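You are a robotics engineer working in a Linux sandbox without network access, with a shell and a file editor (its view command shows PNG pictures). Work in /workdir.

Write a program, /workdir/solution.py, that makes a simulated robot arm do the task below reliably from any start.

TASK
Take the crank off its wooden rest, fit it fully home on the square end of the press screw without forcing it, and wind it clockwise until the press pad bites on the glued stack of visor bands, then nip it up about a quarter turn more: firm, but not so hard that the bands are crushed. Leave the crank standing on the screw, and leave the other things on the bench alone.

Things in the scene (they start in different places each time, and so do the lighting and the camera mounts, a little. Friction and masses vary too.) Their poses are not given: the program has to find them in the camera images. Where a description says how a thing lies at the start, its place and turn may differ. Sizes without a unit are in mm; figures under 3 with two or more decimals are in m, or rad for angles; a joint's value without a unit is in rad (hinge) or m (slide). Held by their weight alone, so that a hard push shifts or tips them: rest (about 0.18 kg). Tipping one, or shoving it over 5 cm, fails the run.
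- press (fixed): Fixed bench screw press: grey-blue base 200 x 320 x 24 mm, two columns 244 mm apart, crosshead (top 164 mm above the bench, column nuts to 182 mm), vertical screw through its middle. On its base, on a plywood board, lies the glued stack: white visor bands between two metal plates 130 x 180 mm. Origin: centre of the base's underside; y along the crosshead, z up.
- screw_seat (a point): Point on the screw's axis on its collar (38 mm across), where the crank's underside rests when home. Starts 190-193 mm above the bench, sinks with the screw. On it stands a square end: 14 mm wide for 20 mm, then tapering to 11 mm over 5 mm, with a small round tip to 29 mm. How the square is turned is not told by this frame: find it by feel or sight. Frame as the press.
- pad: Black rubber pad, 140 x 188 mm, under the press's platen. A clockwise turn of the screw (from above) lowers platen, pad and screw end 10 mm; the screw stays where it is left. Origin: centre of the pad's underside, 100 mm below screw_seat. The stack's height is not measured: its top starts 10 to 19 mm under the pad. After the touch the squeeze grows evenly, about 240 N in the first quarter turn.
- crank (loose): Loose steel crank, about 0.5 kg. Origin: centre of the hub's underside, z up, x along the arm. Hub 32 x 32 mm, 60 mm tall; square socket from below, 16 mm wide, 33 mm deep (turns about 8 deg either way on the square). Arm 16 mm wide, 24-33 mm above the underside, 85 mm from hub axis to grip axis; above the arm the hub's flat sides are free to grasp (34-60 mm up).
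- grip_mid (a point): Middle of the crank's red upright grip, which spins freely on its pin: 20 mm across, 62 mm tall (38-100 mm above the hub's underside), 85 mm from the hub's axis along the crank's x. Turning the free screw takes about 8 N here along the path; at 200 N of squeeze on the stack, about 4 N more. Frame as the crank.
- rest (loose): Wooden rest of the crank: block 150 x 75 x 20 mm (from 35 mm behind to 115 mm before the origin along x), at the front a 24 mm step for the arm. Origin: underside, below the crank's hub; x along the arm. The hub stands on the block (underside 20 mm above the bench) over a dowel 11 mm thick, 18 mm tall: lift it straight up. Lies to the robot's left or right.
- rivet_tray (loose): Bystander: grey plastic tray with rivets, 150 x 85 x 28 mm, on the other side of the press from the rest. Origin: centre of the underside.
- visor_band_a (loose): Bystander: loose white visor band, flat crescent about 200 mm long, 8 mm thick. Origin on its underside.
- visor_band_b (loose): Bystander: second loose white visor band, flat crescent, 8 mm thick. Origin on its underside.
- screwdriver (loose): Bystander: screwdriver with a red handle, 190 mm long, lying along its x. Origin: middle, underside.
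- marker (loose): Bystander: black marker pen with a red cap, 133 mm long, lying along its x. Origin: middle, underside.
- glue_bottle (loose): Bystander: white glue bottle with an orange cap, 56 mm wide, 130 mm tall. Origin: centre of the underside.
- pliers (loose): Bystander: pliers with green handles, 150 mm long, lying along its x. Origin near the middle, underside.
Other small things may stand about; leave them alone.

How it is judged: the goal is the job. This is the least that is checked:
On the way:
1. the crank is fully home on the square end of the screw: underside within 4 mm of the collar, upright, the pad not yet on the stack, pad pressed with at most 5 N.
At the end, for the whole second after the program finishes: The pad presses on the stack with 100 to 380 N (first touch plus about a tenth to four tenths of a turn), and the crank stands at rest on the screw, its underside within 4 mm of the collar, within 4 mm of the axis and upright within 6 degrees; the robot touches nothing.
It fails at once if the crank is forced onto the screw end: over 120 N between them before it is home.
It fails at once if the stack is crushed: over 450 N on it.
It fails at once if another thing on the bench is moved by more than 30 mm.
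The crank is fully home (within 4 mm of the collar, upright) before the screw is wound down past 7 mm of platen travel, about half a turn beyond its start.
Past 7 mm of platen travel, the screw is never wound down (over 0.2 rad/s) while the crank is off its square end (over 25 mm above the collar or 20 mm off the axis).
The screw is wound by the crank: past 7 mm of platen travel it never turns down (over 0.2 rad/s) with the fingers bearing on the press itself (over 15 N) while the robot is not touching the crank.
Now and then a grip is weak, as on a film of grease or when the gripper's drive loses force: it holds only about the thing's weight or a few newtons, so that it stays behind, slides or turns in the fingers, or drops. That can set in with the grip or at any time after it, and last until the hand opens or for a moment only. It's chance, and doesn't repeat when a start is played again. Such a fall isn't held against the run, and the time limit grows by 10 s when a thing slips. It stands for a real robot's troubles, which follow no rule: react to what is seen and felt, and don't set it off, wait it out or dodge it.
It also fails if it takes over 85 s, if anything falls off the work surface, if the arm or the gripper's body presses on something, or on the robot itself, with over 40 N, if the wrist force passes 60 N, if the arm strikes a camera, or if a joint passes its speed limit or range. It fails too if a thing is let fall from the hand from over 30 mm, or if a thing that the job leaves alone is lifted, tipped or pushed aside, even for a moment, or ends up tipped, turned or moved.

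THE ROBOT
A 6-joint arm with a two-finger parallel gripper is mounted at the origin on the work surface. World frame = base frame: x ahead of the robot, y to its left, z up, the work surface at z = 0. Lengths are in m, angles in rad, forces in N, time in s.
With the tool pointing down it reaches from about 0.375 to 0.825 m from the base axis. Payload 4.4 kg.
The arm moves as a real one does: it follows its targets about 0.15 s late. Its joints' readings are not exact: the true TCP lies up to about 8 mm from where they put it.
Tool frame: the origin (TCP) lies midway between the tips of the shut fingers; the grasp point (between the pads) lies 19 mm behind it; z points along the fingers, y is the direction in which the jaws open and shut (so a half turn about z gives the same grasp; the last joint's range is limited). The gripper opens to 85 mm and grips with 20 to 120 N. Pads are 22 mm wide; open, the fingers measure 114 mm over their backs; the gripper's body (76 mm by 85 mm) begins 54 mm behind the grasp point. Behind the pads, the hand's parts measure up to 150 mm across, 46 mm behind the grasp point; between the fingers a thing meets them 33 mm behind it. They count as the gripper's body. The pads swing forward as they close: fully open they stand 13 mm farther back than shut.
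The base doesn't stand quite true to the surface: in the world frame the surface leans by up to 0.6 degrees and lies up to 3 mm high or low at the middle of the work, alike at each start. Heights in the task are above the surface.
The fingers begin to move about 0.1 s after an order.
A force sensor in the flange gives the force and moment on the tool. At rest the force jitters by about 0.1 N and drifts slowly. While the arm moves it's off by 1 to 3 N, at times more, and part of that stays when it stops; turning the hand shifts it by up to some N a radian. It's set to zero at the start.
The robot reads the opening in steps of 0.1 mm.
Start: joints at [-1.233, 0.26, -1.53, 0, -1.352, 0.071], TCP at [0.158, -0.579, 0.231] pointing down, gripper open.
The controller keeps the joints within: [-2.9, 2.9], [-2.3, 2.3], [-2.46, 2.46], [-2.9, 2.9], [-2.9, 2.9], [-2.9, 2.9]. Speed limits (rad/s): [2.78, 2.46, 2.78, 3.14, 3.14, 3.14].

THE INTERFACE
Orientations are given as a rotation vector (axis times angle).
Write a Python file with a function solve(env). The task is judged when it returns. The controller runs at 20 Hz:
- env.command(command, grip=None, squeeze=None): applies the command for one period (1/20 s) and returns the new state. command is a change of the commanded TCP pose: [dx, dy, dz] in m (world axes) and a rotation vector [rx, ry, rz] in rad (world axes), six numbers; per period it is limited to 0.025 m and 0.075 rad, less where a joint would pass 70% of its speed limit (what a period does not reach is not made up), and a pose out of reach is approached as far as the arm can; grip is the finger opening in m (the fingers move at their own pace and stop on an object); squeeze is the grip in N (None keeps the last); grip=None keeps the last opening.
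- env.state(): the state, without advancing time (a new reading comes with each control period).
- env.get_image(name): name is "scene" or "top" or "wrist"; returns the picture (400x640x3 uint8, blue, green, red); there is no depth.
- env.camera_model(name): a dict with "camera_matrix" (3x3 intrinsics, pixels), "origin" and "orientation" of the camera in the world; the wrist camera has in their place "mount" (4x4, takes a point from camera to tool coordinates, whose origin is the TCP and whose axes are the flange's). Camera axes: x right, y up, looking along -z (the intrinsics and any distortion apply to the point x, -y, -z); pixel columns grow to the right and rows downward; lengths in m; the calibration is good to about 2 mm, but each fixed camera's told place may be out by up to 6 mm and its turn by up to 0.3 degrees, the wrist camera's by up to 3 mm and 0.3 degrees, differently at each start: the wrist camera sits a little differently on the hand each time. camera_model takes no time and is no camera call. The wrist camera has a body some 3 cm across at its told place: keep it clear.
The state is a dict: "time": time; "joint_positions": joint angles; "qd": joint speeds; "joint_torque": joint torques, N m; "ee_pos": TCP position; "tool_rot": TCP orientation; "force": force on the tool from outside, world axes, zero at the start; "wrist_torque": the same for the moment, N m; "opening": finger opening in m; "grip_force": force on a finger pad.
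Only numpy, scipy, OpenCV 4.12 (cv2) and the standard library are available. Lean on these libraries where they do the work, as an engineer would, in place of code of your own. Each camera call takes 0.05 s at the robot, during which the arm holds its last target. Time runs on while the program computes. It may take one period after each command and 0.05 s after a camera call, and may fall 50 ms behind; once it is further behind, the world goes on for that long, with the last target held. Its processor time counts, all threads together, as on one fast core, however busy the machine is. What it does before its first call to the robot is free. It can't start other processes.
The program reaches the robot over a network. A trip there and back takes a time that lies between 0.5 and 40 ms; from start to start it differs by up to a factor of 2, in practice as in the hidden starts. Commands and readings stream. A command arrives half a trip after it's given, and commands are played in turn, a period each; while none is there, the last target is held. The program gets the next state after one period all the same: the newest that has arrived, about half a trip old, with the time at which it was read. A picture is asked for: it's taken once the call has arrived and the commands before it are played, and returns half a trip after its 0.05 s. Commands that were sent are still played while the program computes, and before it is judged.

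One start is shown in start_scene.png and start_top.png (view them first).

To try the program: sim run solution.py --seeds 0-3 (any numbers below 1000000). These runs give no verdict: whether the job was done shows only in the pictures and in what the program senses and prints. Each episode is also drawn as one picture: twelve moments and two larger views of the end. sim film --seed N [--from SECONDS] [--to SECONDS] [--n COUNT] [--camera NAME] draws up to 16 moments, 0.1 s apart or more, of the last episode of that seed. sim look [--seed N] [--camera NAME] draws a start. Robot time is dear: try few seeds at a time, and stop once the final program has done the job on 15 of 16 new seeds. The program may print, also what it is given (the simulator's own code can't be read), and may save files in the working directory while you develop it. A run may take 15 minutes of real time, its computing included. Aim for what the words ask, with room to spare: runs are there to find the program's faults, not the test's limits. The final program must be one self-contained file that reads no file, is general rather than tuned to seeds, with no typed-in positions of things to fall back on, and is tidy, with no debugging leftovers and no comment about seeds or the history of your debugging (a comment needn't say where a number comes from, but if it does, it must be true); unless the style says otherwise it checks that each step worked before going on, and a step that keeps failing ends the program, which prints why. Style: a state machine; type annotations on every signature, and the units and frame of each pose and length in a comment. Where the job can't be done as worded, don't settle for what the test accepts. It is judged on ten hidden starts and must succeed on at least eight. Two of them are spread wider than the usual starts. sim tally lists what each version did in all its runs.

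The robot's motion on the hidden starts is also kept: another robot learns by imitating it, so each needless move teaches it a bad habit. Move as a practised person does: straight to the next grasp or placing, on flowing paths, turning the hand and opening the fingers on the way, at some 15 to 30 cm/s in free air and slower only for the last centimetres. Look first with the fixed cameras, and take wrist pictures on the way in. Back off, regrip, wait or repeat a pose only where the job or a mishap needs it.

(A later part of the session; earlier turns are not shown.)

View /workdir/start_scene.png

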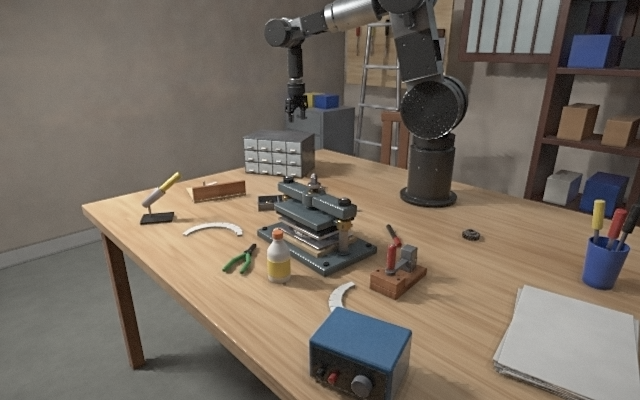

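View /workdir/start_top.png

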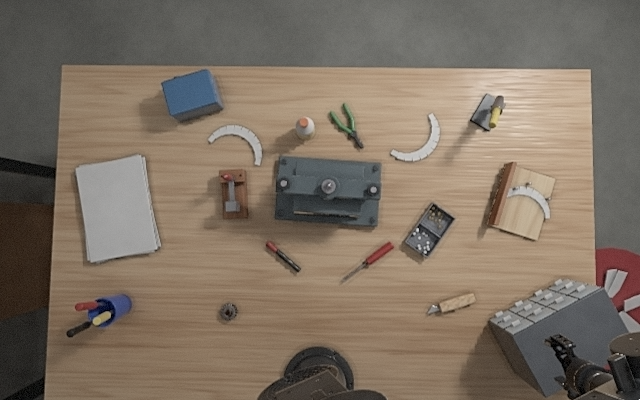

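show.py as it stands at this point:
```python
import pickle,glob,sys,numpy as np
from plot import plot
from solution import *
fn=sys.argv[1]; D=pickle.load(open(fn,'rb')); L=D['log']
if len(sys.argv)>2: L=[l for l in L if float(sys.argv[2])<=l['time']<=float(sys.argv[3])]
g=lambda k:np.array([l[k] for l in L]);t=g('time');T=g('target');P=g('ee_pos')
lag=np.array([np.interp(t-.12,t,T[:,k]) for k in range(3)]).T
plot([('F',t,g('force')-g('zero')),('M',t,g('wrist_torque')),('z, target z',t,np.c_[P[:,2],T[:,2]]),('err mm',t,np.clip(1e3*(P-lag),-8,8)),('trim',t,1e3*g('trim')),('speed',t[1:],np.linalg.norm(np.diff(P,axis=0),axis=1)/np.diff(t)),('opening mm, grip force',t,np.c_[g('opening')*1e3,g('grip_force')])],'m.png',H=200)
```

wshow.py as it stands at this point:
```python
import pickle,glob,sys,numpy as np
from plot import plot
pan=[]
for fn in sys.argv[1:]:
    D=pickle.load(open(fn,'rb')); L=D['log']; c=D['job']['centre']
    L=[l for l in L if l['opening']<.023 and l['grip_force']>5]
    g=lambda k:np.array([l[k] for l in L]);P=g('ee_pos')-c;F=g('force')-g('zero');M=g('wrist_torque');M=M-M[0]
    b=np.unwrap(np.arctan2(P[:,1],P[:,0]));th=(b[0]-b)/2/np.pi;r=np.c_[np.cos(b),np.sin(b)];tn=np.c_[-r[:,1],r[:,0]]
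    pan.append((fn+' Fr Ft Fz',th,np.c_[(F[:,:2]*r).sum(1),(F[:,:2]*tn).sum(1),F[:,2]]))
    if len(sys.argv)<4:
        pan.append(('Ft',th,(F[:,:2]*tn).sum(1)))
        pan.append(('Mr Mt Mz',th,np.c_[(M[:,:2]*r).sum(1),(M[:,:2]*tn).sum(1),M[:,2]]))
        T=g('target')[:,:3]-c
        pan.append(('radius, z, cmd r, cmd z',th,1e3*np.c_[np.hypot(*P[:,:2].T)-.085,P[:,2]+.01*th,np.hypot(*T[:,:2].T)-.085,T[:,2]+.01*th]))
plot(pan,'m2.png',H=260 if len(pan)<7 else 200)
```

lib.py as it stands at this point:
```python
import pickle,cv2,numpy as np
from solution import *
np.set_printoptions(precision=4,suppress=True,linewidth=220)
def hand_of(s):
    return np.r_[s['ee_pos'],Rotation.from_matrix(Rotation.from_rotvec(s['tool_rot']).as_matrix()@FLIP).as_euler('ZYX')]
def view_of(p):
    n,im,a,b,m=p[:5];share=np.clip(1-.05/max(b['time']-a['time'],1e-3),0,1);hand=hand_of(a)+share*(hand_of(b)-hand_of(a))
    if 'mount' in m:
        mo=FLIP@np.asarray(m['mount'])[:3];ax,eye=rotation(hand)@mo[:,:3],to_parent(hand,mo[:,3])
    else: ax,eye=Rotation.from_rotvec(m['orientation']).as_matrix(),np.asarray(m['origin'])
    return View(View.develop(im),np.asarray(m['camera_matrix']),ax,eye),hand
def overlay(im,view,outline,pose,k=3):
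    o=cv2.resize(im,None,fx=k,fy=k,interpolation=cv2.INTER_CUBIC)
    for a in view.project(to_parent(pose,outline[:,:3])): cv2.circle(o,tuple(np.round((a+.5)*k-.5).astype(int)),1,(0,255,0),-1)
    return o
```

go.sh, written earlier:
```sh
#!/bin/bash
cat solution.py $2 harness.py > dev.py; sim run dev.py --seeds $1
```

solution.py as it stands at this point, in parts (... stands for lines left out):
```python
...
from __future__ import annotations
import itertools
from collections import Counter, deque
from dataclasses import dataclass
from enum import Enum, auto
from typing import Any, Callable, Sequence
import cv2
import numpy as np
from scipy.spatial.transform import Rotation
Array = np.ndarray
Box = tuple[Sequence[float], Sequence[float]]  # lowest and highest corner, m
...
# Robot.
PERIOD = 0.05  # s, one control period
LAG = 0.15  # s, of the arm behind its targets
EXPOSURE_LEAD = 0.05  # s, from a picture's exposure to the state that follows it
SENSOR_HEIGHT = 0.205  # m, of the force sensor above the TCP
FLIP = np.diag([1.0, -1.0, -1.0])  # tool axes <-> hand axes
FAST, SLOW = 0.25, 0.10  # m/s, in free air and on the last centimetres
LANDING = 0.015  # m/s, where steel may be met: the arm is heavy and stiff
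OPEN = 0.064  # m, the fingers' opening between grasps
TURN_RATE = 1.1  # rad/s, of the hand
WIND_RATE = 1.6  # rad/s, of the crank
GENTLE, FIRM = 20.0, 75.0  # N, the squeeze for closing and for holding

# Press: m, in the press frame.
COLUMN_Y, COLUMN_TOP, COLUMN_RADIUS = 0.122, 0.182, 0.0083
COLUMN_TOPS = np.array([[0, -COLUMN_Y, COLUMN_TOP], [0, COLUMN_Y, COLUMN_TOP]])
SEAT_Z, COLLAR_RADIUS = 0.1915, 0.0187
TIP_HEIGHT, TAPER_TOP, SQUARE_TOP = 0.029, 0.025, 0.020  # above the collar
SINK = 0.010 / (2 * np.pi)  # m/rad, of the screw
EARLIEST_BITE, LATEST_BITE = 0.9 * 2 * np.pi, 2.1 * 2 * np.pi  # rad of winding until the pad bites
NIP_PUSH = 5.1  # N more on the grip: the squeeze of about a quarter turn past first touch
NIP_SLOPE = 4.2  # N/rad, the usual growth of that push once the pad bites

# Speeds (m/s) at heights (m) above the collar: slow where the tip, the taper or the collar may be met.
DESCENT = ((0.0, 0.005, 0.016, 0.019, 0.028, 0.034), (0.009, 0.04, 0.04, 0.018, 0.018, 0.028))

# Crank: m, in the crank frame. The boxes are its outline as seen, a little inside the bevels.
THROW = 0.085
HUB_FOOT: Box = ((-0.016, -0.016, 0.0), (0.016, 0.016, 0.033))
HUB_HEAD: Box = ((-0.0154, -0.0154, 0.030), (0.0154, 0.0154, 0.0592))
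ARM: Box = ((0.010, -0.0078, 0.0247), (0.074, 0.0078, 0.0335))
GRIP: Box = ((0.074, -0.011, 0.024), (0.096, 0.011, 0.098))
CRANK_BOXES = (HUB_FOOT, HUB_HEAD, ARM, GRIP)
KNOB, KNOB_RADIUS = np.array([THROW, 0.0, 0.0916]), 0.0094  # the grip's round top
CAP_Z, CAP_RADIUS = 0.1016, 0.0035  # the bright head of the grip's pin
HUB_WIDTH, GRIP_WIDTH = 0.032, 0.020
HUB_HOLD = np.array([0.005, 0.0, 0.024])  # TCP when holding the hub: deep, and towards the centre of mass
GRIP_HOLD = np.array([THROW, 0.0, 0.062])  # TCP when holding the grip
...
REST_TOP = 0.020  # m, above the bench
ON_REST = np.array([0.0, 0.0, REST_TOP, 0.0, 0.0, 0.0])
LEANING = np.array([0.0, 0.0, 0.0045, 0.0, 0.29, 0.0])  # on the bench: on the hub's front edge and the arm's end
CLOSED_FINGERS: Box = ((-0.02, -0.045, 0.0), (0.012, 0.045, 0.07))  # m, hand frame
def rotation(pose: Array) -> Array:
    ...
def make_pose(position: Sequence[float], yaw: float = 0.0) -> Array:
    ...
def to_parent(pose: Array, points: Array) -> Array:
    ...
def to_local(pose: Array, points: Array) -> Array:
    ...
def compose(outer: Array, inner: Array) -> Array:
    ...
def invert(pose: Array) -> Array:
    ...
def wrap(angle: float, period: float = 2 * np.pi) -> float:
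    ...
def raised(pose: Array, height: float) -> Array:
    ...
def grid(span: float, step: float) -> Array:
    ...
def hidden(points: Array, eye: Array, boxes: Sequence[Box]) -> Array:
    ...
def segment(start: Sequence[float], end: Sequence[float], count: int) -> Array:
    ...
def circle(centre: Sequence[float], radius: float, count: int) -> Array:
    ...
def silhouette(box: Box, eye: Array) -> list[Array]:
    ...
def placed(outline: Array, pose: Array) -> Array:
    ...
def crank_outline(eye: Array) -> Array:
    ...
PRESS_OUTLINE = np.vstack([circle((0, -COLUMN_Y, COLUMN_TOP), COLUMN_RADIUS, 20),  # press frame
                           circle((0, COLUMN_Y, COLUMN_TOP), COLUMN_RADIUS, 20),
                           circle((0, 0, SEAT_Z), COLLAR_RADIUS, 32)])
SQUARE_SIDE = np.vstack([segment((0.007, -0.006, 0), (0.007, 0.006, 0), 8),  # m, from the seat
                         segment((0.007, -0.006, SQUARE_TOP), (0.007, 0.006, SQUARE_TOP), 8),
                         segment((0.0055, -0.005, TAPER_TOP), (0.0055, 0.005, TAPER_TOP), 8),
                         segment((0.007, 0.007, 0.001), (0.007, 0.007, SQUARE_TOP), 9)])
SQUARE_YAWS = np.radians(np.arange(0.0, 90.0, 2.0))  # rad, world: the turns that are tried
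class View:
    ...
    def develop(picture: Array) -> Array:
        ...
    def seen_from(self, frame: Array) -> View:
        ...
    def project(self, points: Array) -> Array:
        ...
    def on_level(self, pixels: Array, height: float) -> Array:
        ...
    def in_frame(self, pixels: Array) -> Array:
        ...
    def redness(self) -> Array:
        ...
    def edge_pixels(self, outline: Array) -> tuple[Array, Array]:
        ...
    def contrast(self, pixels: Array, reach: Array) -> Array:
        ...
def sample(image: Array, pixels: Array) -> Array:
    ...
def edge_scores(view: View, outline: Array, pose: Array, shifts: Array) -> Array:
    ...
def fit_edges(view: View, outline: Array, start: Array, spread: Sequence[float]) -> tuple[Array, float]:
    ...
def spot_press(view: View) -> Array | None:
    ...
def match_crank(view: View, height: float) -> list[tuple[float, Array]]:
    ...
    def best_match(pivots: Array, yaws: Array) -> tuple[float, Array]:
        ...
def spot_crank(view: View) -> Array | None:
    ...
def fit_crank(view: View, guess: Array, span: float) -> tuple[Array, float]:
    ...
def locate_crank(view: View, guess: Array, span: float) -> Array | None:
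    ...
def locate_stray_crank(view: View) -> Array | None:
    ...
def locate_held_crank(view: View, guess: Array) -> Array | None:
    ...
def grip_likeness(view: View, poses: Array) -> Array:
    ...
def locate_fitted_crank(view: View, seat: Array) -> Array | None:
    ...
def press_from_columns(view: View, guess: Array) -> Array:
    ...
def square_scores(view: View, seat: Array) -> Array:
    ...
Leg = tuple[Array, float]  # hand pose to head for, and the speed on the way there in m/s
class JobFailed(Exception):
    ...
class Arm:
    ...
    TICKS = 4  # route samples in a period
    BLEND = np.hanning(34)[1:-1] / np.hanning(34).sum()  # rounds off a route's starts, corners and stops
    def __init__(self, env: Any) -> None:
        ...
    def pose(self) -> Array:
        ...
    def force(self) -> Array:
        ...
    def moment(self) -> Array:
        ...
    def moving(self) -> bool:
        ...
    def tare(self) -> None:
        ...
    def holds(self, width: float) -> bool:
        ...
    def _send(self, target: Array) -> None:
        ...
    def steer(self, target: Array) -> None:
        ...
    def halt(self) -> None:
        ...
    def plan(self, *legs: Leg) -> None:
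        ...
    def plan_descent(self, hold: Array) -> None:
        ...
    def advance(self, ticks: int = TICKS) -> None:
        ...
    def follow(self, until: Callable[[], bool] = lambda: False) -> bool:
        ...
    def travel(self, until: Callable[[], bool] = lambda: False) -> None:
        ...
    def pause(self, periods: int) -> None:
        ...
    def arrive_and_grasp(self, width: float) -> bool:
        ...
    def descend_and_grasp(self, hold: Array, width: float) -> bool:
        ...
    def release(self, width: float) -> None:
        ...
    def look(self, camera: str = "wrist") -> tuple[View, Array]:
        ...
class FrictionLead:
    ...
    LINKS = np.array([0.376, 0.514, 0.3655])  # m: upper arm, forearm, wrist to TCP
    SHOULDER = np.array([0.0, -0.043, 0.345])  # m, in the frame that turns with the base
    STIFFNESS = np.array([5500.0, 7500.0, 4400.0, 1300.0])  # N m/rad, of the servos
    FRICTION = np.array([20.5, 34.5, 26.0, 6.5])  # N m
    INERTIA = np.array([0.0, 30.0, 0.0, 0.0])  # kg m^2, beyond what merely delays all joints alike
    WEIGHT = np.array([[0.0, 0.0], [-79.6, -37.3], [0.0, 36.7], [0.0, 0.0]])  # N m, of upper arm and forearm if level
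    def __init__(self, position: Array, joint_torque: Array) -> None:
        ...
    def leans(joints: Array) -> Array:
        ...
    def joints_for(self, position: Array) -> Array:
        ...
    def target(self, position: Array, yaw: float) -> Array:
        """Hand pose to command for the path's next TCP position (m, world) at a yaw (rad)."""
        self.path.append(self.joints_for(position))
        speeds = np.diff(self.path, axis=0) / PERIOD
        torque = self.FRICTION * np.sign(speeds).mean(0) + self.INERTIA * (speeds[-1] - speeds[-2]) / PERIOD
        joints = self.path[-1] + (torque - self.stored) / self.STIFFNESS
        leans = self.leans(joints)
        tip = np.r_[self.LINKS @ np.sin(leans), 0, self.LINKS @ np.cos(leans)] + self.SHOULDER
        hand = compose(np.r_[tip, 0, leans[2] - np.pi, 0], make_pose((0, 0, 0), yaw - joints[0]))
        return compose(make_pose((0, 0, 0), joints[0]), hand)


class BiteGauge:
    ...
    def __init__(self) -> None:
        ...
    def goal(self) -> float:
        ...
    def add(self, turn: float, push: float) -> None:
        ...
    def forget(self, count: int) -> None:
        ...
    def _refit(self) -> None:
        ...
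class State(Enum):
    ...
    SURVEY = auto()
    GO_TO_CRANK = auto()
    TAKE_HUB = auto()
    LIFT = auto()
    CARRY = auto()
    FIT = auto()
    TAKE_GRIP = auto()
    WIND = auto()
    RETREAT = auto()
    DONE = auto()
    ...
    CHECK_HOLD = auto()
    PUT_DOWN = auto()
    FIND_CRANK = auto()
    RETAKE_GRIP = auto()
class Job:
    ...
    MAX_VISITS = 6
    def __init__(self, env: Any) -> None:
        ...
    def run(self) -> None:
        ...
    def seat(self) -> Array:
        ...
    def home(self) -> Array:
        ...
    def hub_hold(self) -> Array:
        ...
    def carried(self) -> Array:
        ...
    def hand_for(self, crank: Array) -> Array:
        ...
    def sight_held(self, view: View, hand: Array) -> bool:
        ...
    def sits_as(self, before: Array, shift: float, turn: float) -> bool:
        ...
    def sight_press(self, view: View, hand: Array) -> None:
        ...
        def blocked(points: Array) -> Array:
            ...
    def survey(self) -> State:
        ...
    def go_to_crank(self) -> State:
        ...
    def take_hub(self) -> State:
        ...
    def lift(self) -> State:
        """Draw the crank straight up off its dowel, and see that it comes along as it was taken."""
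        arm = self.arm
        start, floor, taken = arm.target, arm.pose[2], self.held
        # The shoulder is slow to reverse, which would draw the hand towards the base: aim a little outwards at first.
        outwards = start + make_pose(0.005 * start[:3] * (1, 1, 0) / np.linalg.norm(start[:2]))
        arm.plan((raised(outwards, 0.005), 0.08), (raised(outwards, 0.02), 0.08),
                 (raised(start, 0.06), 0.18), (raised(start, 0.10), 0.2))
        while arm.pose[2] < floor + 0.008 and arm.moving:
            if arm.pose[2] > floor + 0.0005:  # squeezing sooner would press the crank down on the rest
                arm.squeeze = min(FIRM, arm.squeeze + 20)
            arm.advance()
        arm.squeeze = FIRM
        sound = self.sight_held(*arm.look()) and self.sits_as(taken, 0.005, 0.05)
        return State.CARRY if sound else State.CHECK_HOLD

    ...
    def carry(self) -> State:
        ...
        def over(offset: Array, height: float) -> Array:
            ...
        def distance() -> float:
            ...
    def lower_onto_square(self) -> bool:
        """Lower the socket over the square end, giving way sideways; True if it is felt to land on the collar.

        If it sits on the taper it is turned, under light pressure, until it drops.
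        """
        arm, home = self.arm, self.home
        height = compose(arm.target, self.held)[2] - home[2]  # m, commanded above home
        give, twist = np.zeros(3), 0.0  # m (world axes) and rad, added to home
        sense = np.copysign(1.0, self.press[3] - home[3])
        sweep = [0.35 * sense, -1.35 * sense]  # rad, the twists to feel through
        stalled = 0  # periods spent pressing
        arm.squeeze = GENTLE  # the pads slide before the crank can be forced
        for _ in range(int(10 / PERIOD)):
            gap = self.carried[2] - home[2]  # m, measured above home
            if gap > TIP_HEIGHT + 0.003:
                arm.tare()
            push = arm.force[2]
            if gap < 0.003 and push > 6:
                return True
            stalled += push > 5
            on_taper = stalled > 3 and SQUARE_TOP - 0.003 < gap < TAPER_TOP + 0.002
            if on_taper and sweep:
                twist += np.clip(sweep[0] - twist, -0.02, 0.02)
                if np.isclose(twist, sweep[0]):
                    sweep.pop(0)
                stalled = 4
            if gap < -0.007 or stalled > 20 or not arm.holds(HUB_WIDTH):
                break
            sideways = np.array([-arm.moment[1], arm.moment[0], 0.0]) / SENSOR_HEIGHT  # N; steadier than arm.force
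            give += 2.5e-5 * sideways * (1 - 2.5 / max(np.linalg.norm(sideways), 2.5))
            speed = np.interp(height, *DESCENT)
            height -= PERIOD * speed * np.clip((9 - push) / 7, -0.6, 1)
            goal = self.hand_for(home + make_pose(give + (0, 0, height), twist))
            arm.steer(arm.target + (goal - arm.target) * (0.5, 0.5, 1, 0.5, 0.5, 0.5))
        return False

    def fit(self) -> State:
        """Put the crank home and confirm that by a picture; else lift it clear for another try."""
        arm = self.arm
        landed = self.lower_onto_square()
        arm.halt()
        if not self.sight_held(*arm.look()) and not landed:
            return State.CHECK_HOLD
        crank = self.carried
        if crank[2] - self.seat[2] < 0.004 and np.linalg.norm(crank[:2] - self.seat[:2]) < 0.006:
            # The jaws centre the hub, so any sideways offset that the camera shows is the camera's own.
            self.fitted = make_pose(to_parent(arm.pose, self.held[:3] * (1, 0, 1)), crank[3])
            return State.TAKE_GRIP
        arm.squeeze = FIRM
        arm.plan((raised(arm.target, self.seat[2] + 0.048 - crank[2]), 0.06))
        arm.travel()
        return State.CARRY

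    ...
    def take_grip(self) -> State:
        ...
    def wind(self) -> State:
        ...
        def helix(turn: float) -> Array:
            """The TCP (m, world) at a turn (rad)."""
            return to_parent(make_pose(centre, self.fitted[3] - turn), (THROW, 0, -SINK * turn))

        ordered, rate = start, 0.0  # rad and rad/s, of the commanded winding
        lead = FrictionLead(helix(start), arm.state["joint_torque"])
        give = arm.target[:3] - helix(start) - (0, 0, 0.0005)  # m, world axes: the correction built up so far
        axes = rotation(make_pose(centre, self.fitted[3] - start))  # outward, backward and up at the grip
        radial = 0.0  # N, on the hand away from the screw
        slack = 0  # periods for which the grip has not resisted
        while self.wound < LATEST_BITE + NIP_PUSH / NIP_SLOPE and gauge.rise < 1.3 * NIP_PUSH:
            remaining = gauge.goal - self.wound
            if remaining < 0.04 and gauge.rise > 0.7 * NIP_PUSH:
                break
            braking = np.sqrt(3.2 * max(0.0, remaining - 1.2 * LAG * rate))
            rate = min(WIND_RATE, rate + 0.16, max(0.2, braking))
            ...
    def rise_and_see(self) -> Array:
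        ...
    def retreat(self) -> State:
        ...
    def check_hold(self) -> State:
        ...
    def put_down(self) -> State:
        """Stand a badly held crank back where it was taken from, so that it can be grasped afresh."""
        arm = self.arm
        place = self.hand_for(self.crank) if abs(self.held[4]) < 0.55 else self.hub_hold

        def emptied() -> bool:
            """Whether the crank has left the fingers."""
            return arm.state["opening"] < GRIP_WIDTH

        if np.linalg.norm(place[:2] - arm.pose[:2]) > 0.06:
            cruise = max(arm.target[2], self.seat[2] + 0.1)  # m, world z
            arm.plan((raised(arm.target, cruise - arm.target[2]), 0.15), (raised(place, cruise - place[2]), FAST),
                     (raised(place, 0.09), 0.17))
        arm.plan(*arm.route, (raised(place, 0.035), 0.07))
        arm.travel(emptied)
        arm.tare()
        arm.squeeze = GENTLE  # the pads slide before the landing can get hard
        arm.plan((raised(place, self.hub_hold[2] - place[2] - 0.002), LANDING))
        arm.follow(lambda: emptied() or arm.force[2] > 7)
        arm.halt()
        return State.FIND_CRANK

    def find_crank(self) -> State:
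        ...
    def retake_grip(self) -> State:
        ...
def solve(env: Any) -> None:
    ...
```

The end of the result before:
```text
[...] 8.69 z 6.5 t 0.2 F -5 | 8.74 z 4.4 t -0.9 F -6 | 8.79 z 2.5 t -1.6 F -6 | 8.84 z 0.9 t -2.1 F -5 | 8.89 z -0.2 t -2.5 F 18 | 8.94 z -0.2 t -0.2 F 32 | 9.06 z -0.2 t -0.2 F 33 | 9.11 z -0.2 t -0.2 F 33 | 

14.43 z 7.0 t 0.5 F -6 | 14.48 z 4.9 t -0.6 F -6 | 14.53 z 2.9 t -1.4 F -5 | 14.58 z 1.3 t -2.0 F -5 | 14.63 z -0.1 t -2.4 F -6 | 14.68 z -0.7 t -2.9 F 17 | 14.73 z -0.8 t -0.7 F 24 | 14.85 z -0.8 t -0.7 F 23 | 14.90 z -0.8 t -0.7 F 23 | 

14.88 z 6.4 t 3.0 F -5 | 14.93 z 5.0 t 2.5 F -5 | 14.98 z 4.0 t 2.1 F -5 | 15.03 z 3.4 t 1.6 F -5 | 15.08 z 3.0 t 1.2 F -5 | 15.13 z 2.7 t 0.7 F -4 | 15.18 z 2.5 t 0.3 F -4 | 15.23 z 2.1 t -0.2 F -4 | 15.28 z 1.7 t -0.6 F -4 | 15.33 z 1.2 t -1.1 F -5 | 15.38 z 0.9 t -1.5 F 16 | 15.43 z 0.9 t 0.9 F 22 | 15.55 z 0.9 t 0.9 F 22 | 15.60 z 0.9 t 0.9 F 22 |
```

```bash
cd /workdir && python3 - <<'E'
s=open('solution.py').read()
s=s.replace('''DESCENT = ((0.0, 0.005, 0.016, 0.019, 0.028, 0.034), (0.009, 0.04, 0.04, 0.018, 0.018, 0.028))''','''DESCENT = ((0.003, 0.007, 0.014, 0.017, 0.029, 0.035), (0.010, 0.035, 0.035, 0.016, 0.016, 0.028))''')
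s=s.replace('''        arm.squeeze = GENTLE  # the pads slide before the crank can be forced
''','')
s=s.replace('''        arm.squeeze = GENTLE  # the pads slide before the landing can get hard
''','')
s=s.replace('''        arm.squeeze = FIRM
        arm.plan((raised(arm.target, self.seat[2] + 0.048''','''        arm.plan((raised(arm.target, self.seat[2] + 0.048''')
s=s.replace('LANDING = 0.015','LANDING = 0.013')
s=s.replace('np.sign(speeds).mean(0)','np.sign(speeds[:2]).mean(0)')
s=s.replace('rate = min(WIND_RATE, rate + 0.16, max(0.2, braking))','rate += np.clip(np.clip(braking, 0.2, WIND_RATE) - rate, -0.16, 0.16)')
open('solution.py','w').write(s)
E
cat > h.py <<'E'
_sq0=square_scores
def square_scores(*a): return np.roll(_sq0(*a),14)
E
./go.sh 11 h.py; L=$(ls -t d/r_* | head -1); python3 show.py $L 6 13; python3 wshow.py $L
```

View /workdir/m.png

View /workdir/m2.png

```text
seed 11: ran (26.88 s, 0.23 s of it while the program computed)
  peaks (forces smoothed over 0.04 s; joint_speed as a share of its limit): {'wrist_N': 47.45, 'joint_speed': 0.21}
  printed:
      0.0 s  SURVEY
      0.1 s  GO_TO_CRANK
      1.8 s  TAKE_HUB
      3.4 s  LIFT
      4.2 s  CARRY
      7.5 s  FIT
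     11.0 s  TAKE_GRIP
     12.7 s  WIND
     14.8 s  RETAKE_GRIP
     17.4 s  WIND
     24.4 s  RETREAT
    Done after 2.02 turns: the nip added 4.9 N at the grip
    LOG d/r_982194.pkl squares [4, 2, 2] min support {'crank': 0.77, 'held': 0.82, 'onscrew': 0.74}
       held [-0.0061 -0.0006 -0.023  -0.0016  0.0047 -0.0013] fitted-home [-0.0011  0.0015  0.003  -0.2758] bite 1.82 slope 3.73 level 9.0
seed 11 drawn, picture: /workdir/pics/film_27_11.png
1 run
```

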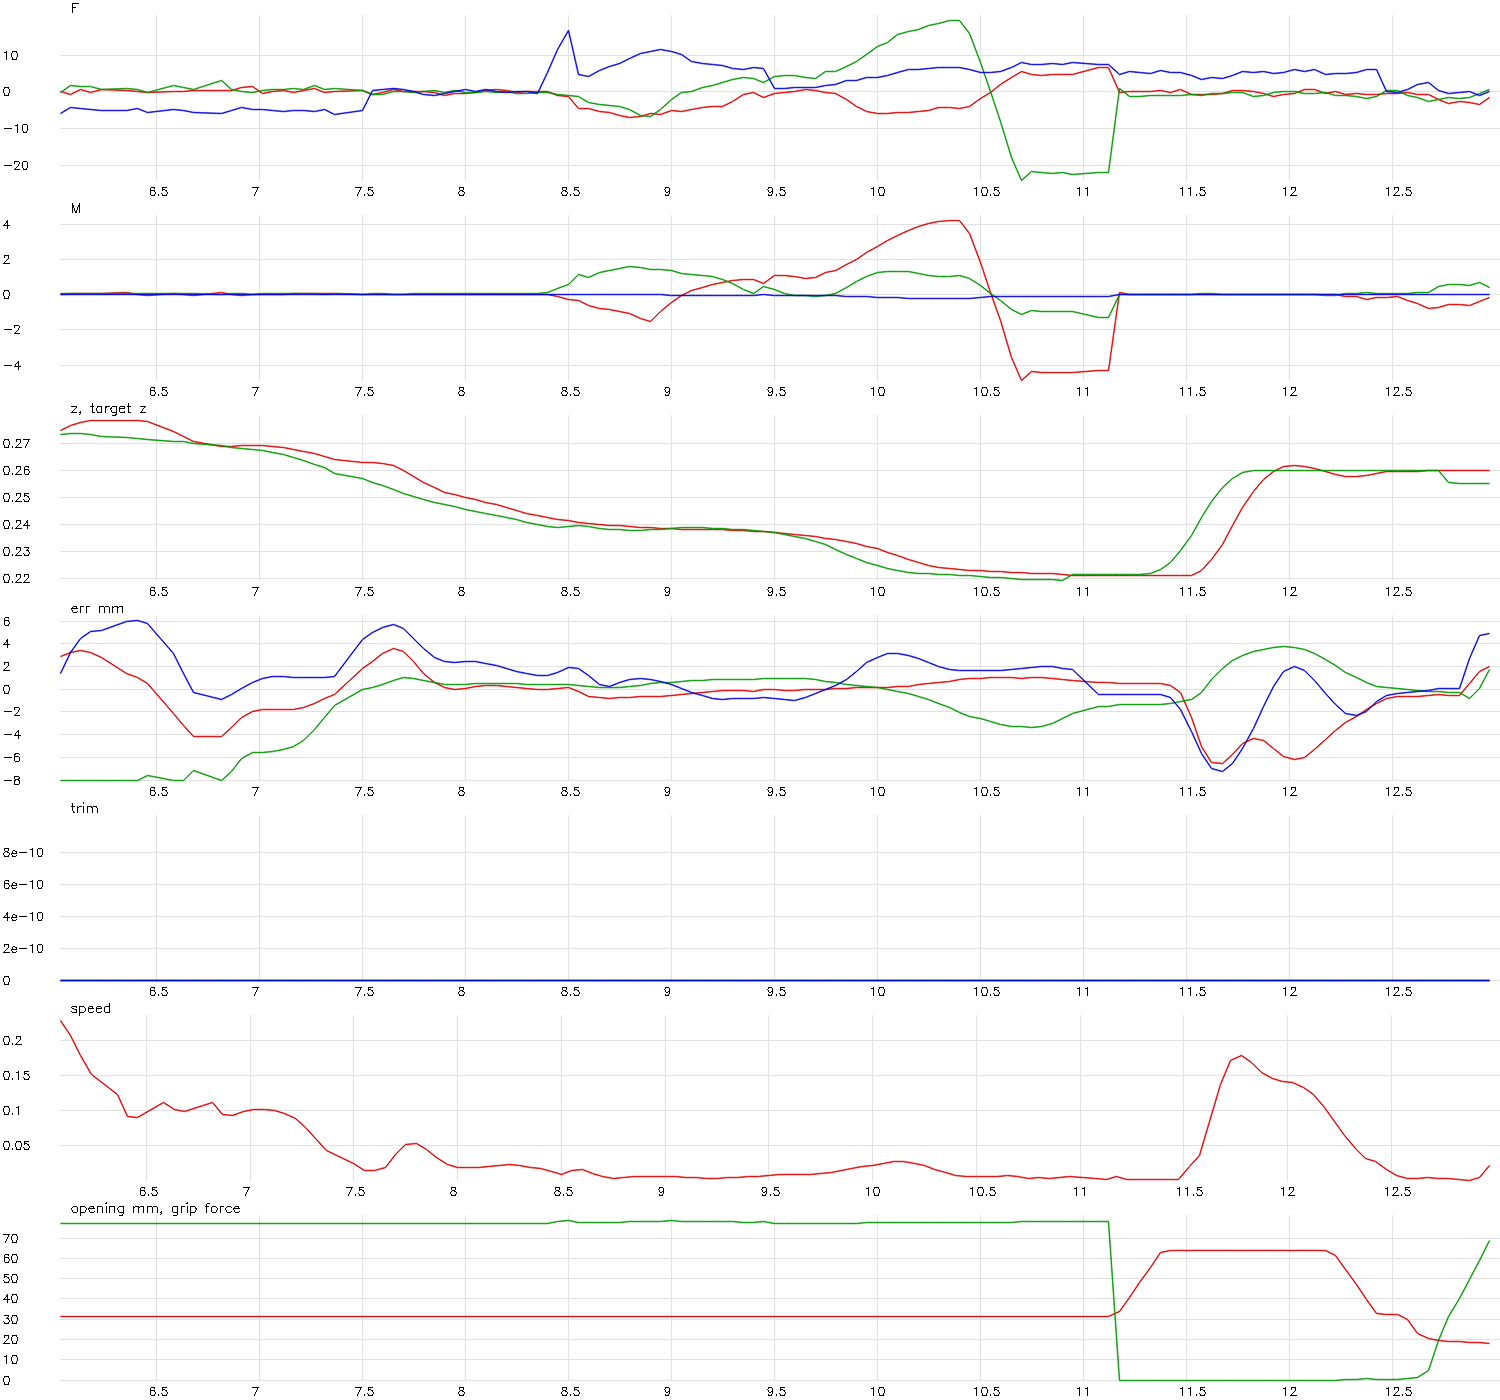

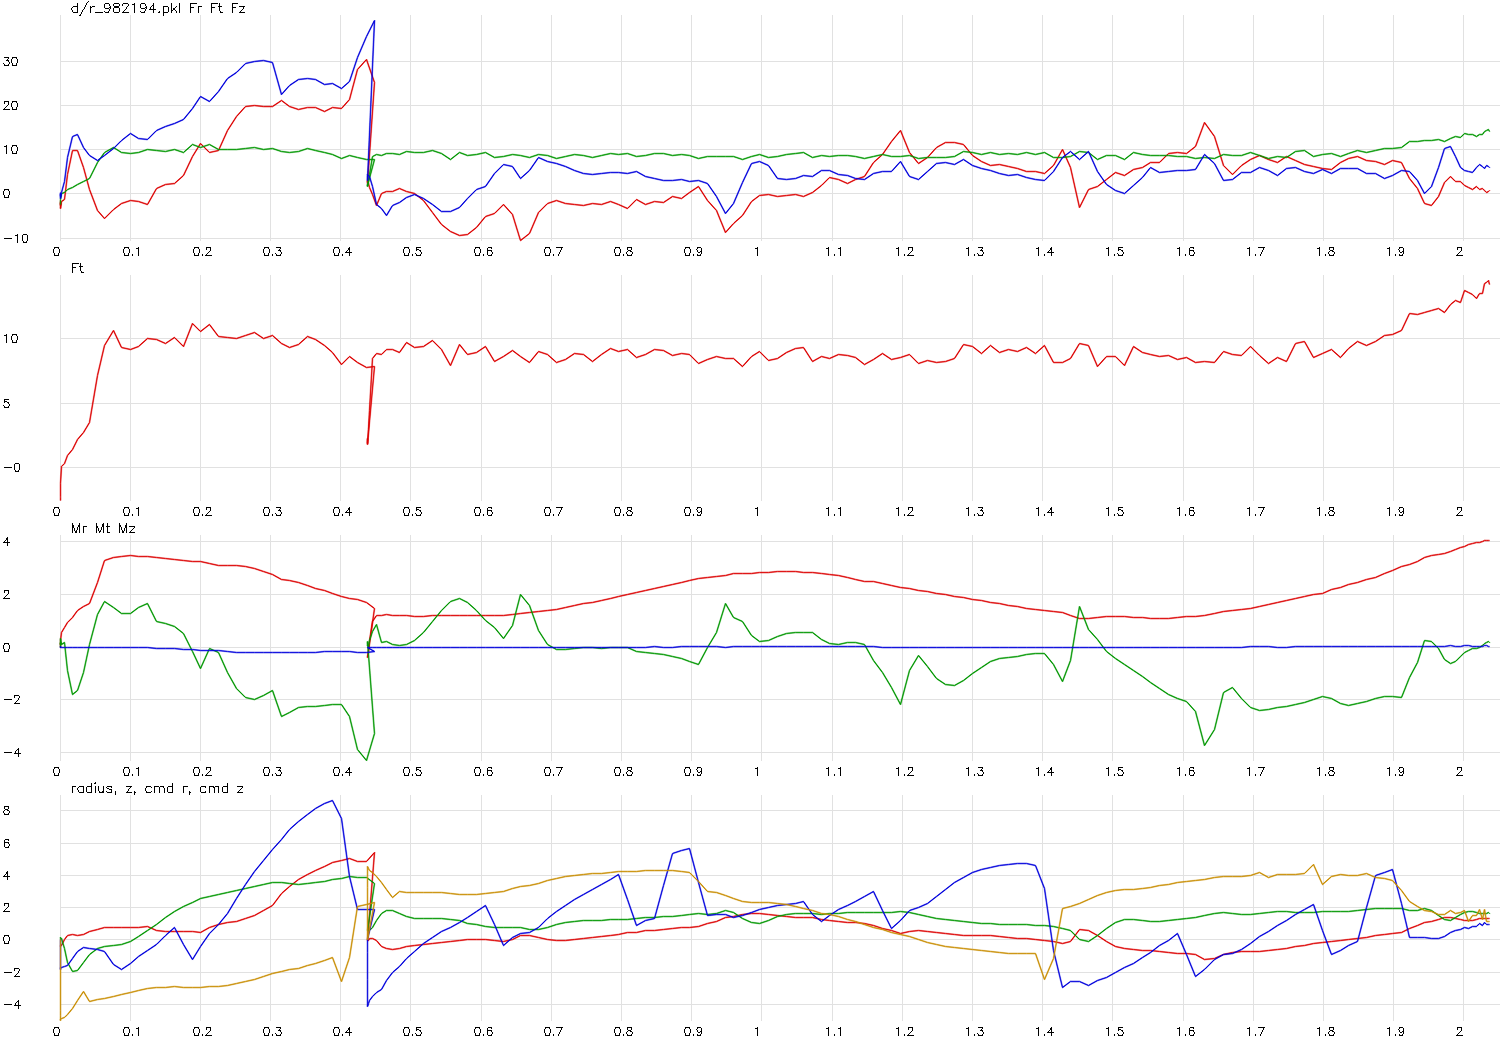

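```bash
cd /workdir && sim film --seed 11 --from 10.8 --to 15.3 --n 16 --camera wrist
```

```text
picture: /workdir/pics/part_3_11.png
```

View /workdir/pics/part_3_11.png

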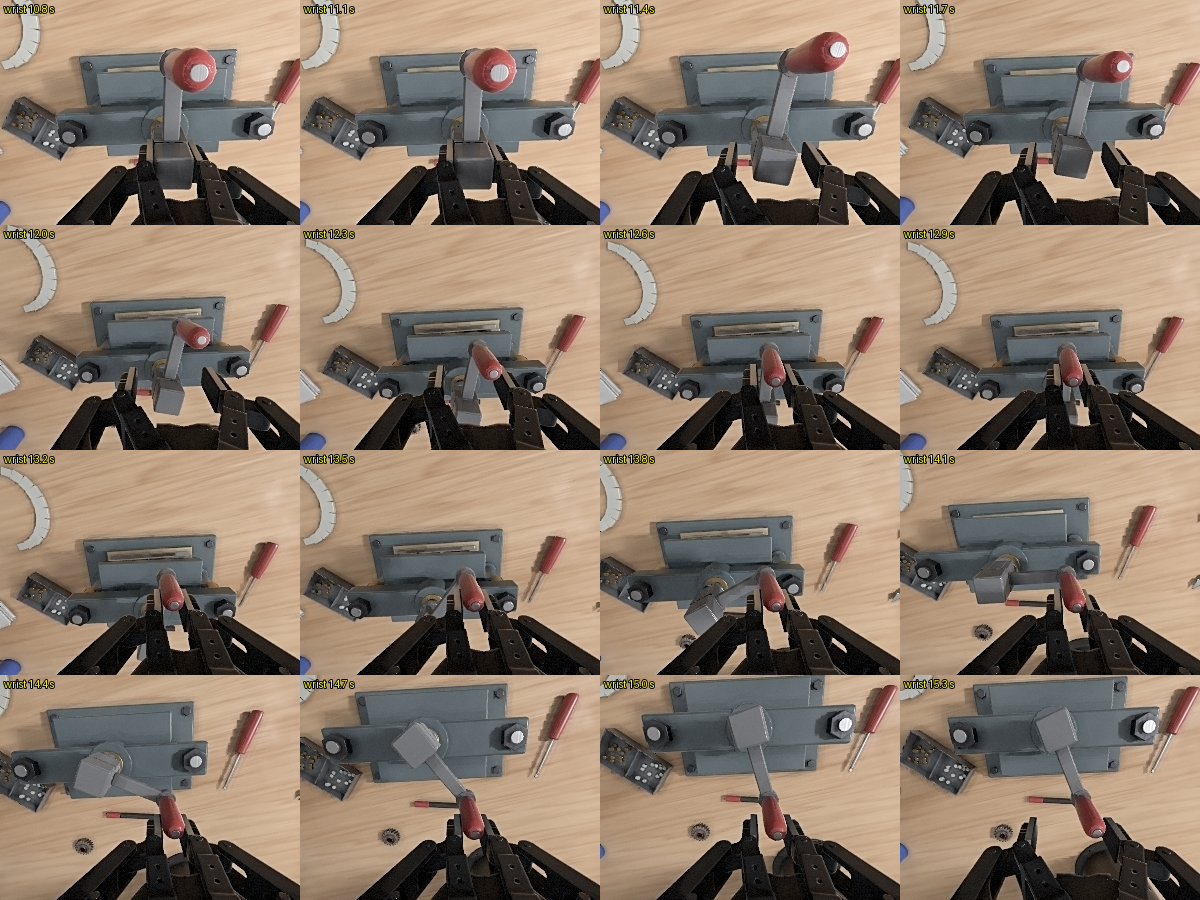

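```bash
cd /workdir && sim film --seed 10 --from 8.8 --to 13.3 --n 16 --camera wrist; python3 - <<'E'
from lib import *
for f in ['982194','851816','404519','8523249','8673207','8674707','8678756','9196174','9185586','9199317','9880488']:
    D=pickle.load(open(f'd/r_{f}.pkl','rb'));c=D['job']['fitted'];print(f,c)
    for p in D['pics']:
        if p[3]['time']>13 and p[3]['opening']>.06:
            v,h=view_of(p)
            w=D['job']['wound'] if p is D['pics'][-1] else 2.6
            seat=c[:3]-(0,0,SINK*w);g=locate_fitted_crank(v,seat)
            if g is None: continue
            o=crank_outline(to_local(g,v.eye));q,s=fit_edges(v,o,g,(.003,.003,.002,.05,.1,.1))
            print('   ',round(p[3]['time'],1),1e3*(q[:3]-seat),q[3:],round(s,2),'grip in hand',1e3*to_local(h,to_parent(q,(THROW,0,.081))))
E
```

View /workdir/pics/part_4_10.png

```text
picture: /workdir/pics/part_4_10.png
982194 [ 0.4407  0.0831  0.1982 -0.2409  0.      0.    ]
    15.9 [-1.3828 -3.2471 -4.8919] [-3.0074 -0.0003 -0.0084] 0.91 grip in hand [  4.4007 -22.9767 -55.3473]
    25.6 [ 0.5749 -1.1184 -1.2415] [-0.3644  0.0025 -0.0104] 0.7 grip in hand [  1.7366  14.772  -51.8612]
851816 [ 0.6584 -0.0013  0.1964 -0.6615  0.      0.    ]
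    19.4 [ 0.5224  1.887  -2.6712] [ 1.0987  0.0014 -0.0013] 0.87 grip in hand [-29.6285  -1.0128 -51.5544]
404519 [ 0.6586 -0.0015  0.1963 -0.696   0.      0.    ]
    19.6 [ 1.222   1.9561 -2.6902] [-3.1273  0.0357 -0.0016] 0.8 grip in hand [ 11.1382 -18.3333 -58.2001]
    28.1 [ 0.3593  2.0408 -2.2532] [1.0683 0.0008 0.0008] 0.89 grip in hand [-32.4815  -0.9372 -52.8123]
8523249 [ 0.6735  0.0767  0.1958 -0.5624  0.      0.    ]
8673207 [ 0.5328 -0.0063  0.1939  0.2431  0.      0.    ]
    21.3 [ 2.3348  0.58   -8.9397] [-2.0916  0.0275 -0.0004] 0.87 grip in hand [ 12.9045 -12.6424 -52.1301]
    21.4 [2.3815 0.3086 0.6505] [-2.0903  0.0234  0.0029] 0.85 grip in hand [ 13.7538 -12.8157 -52.4956]
8674707 [ 0.5476 -0.0174  0.1926 -0.6976  0.      0.    ]
    22.0 [ 2.8101  0.6332 -9.0303] [ 0.8071 -0.0163  0.0146] 0.82 grip in hand [-19.9374   4.1244 -44.8677]
    22.1 [-0.2081 -0.4344  0.9333] [0.8129 0.0061 0.0031] 0.79 grip in hand [-22.5436   3.6278 -51.9041]
8678756 [ 0.5246 -0.0196  0.1953 -0.1055  0.      0.    ]
    23.1 [-1.2015 -0.1345 -9.7816] [ 2.0138 -0.0104  0.0094] 0.83 grip in hand [-18.0007 -11.5899 -47.5331]
    23.2 [-1.0589 -0.8036  2.1071] [ 2.0168 -0.0029  0.004 ] 0.83 grip in hand [-17.9302 -11.8217 -49.8623]
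9196174 [ 0.6378  0.0101  0.1945 -0.1747  0.      0.    ]
    24.1 [-2.4338  0.7201 -1.1093] [-0.4582  0.0133 -0.0072] 0.61 grip in hand [  5.9256  13.135  -54.3016]
9185586 [ 0.604   0.0497  0.1967 -0.626   0.      0.    ]
    19.7 [-0.3684  1.2467 -9.6548] [ 2.3564 -0.0204 -0.0038] 0.8 grip in hand [  0.3984 -17.2489 -47.4735]
    19.7 [-0.5157  1.513   1.3854] [ 2.3531 -0.0257 -0.0067] 0.79 grip in hand [  0.893  -16.7446 -48.7583]
9199317 [ 0.4798 -0.0292  0.1942  0.3139  0.      0.    ]
    22.4 [ -1.6531   0.8623 -11.0696] [2.5184 0.0031 0.0018] 0.78 grip in hand [-18.5186  -6.4084 -48.332 ]
    22.5 [-1.6359  0.7386  1.191 ] [ 2.5171  0.0047 -0.0015] 0.83 grip in hand [-18.0241  -6.5624 -50.2873]
9880488 [0.5905 0.0278 0.1953 0.3504 0.     0.    ]
    26.0 [-1.1594 -2.3886 -1.9215] [ 1.6098  0.0074 -0.0107] 0.67 grip in hand [-21.9388   9.511  -53.2739]
```

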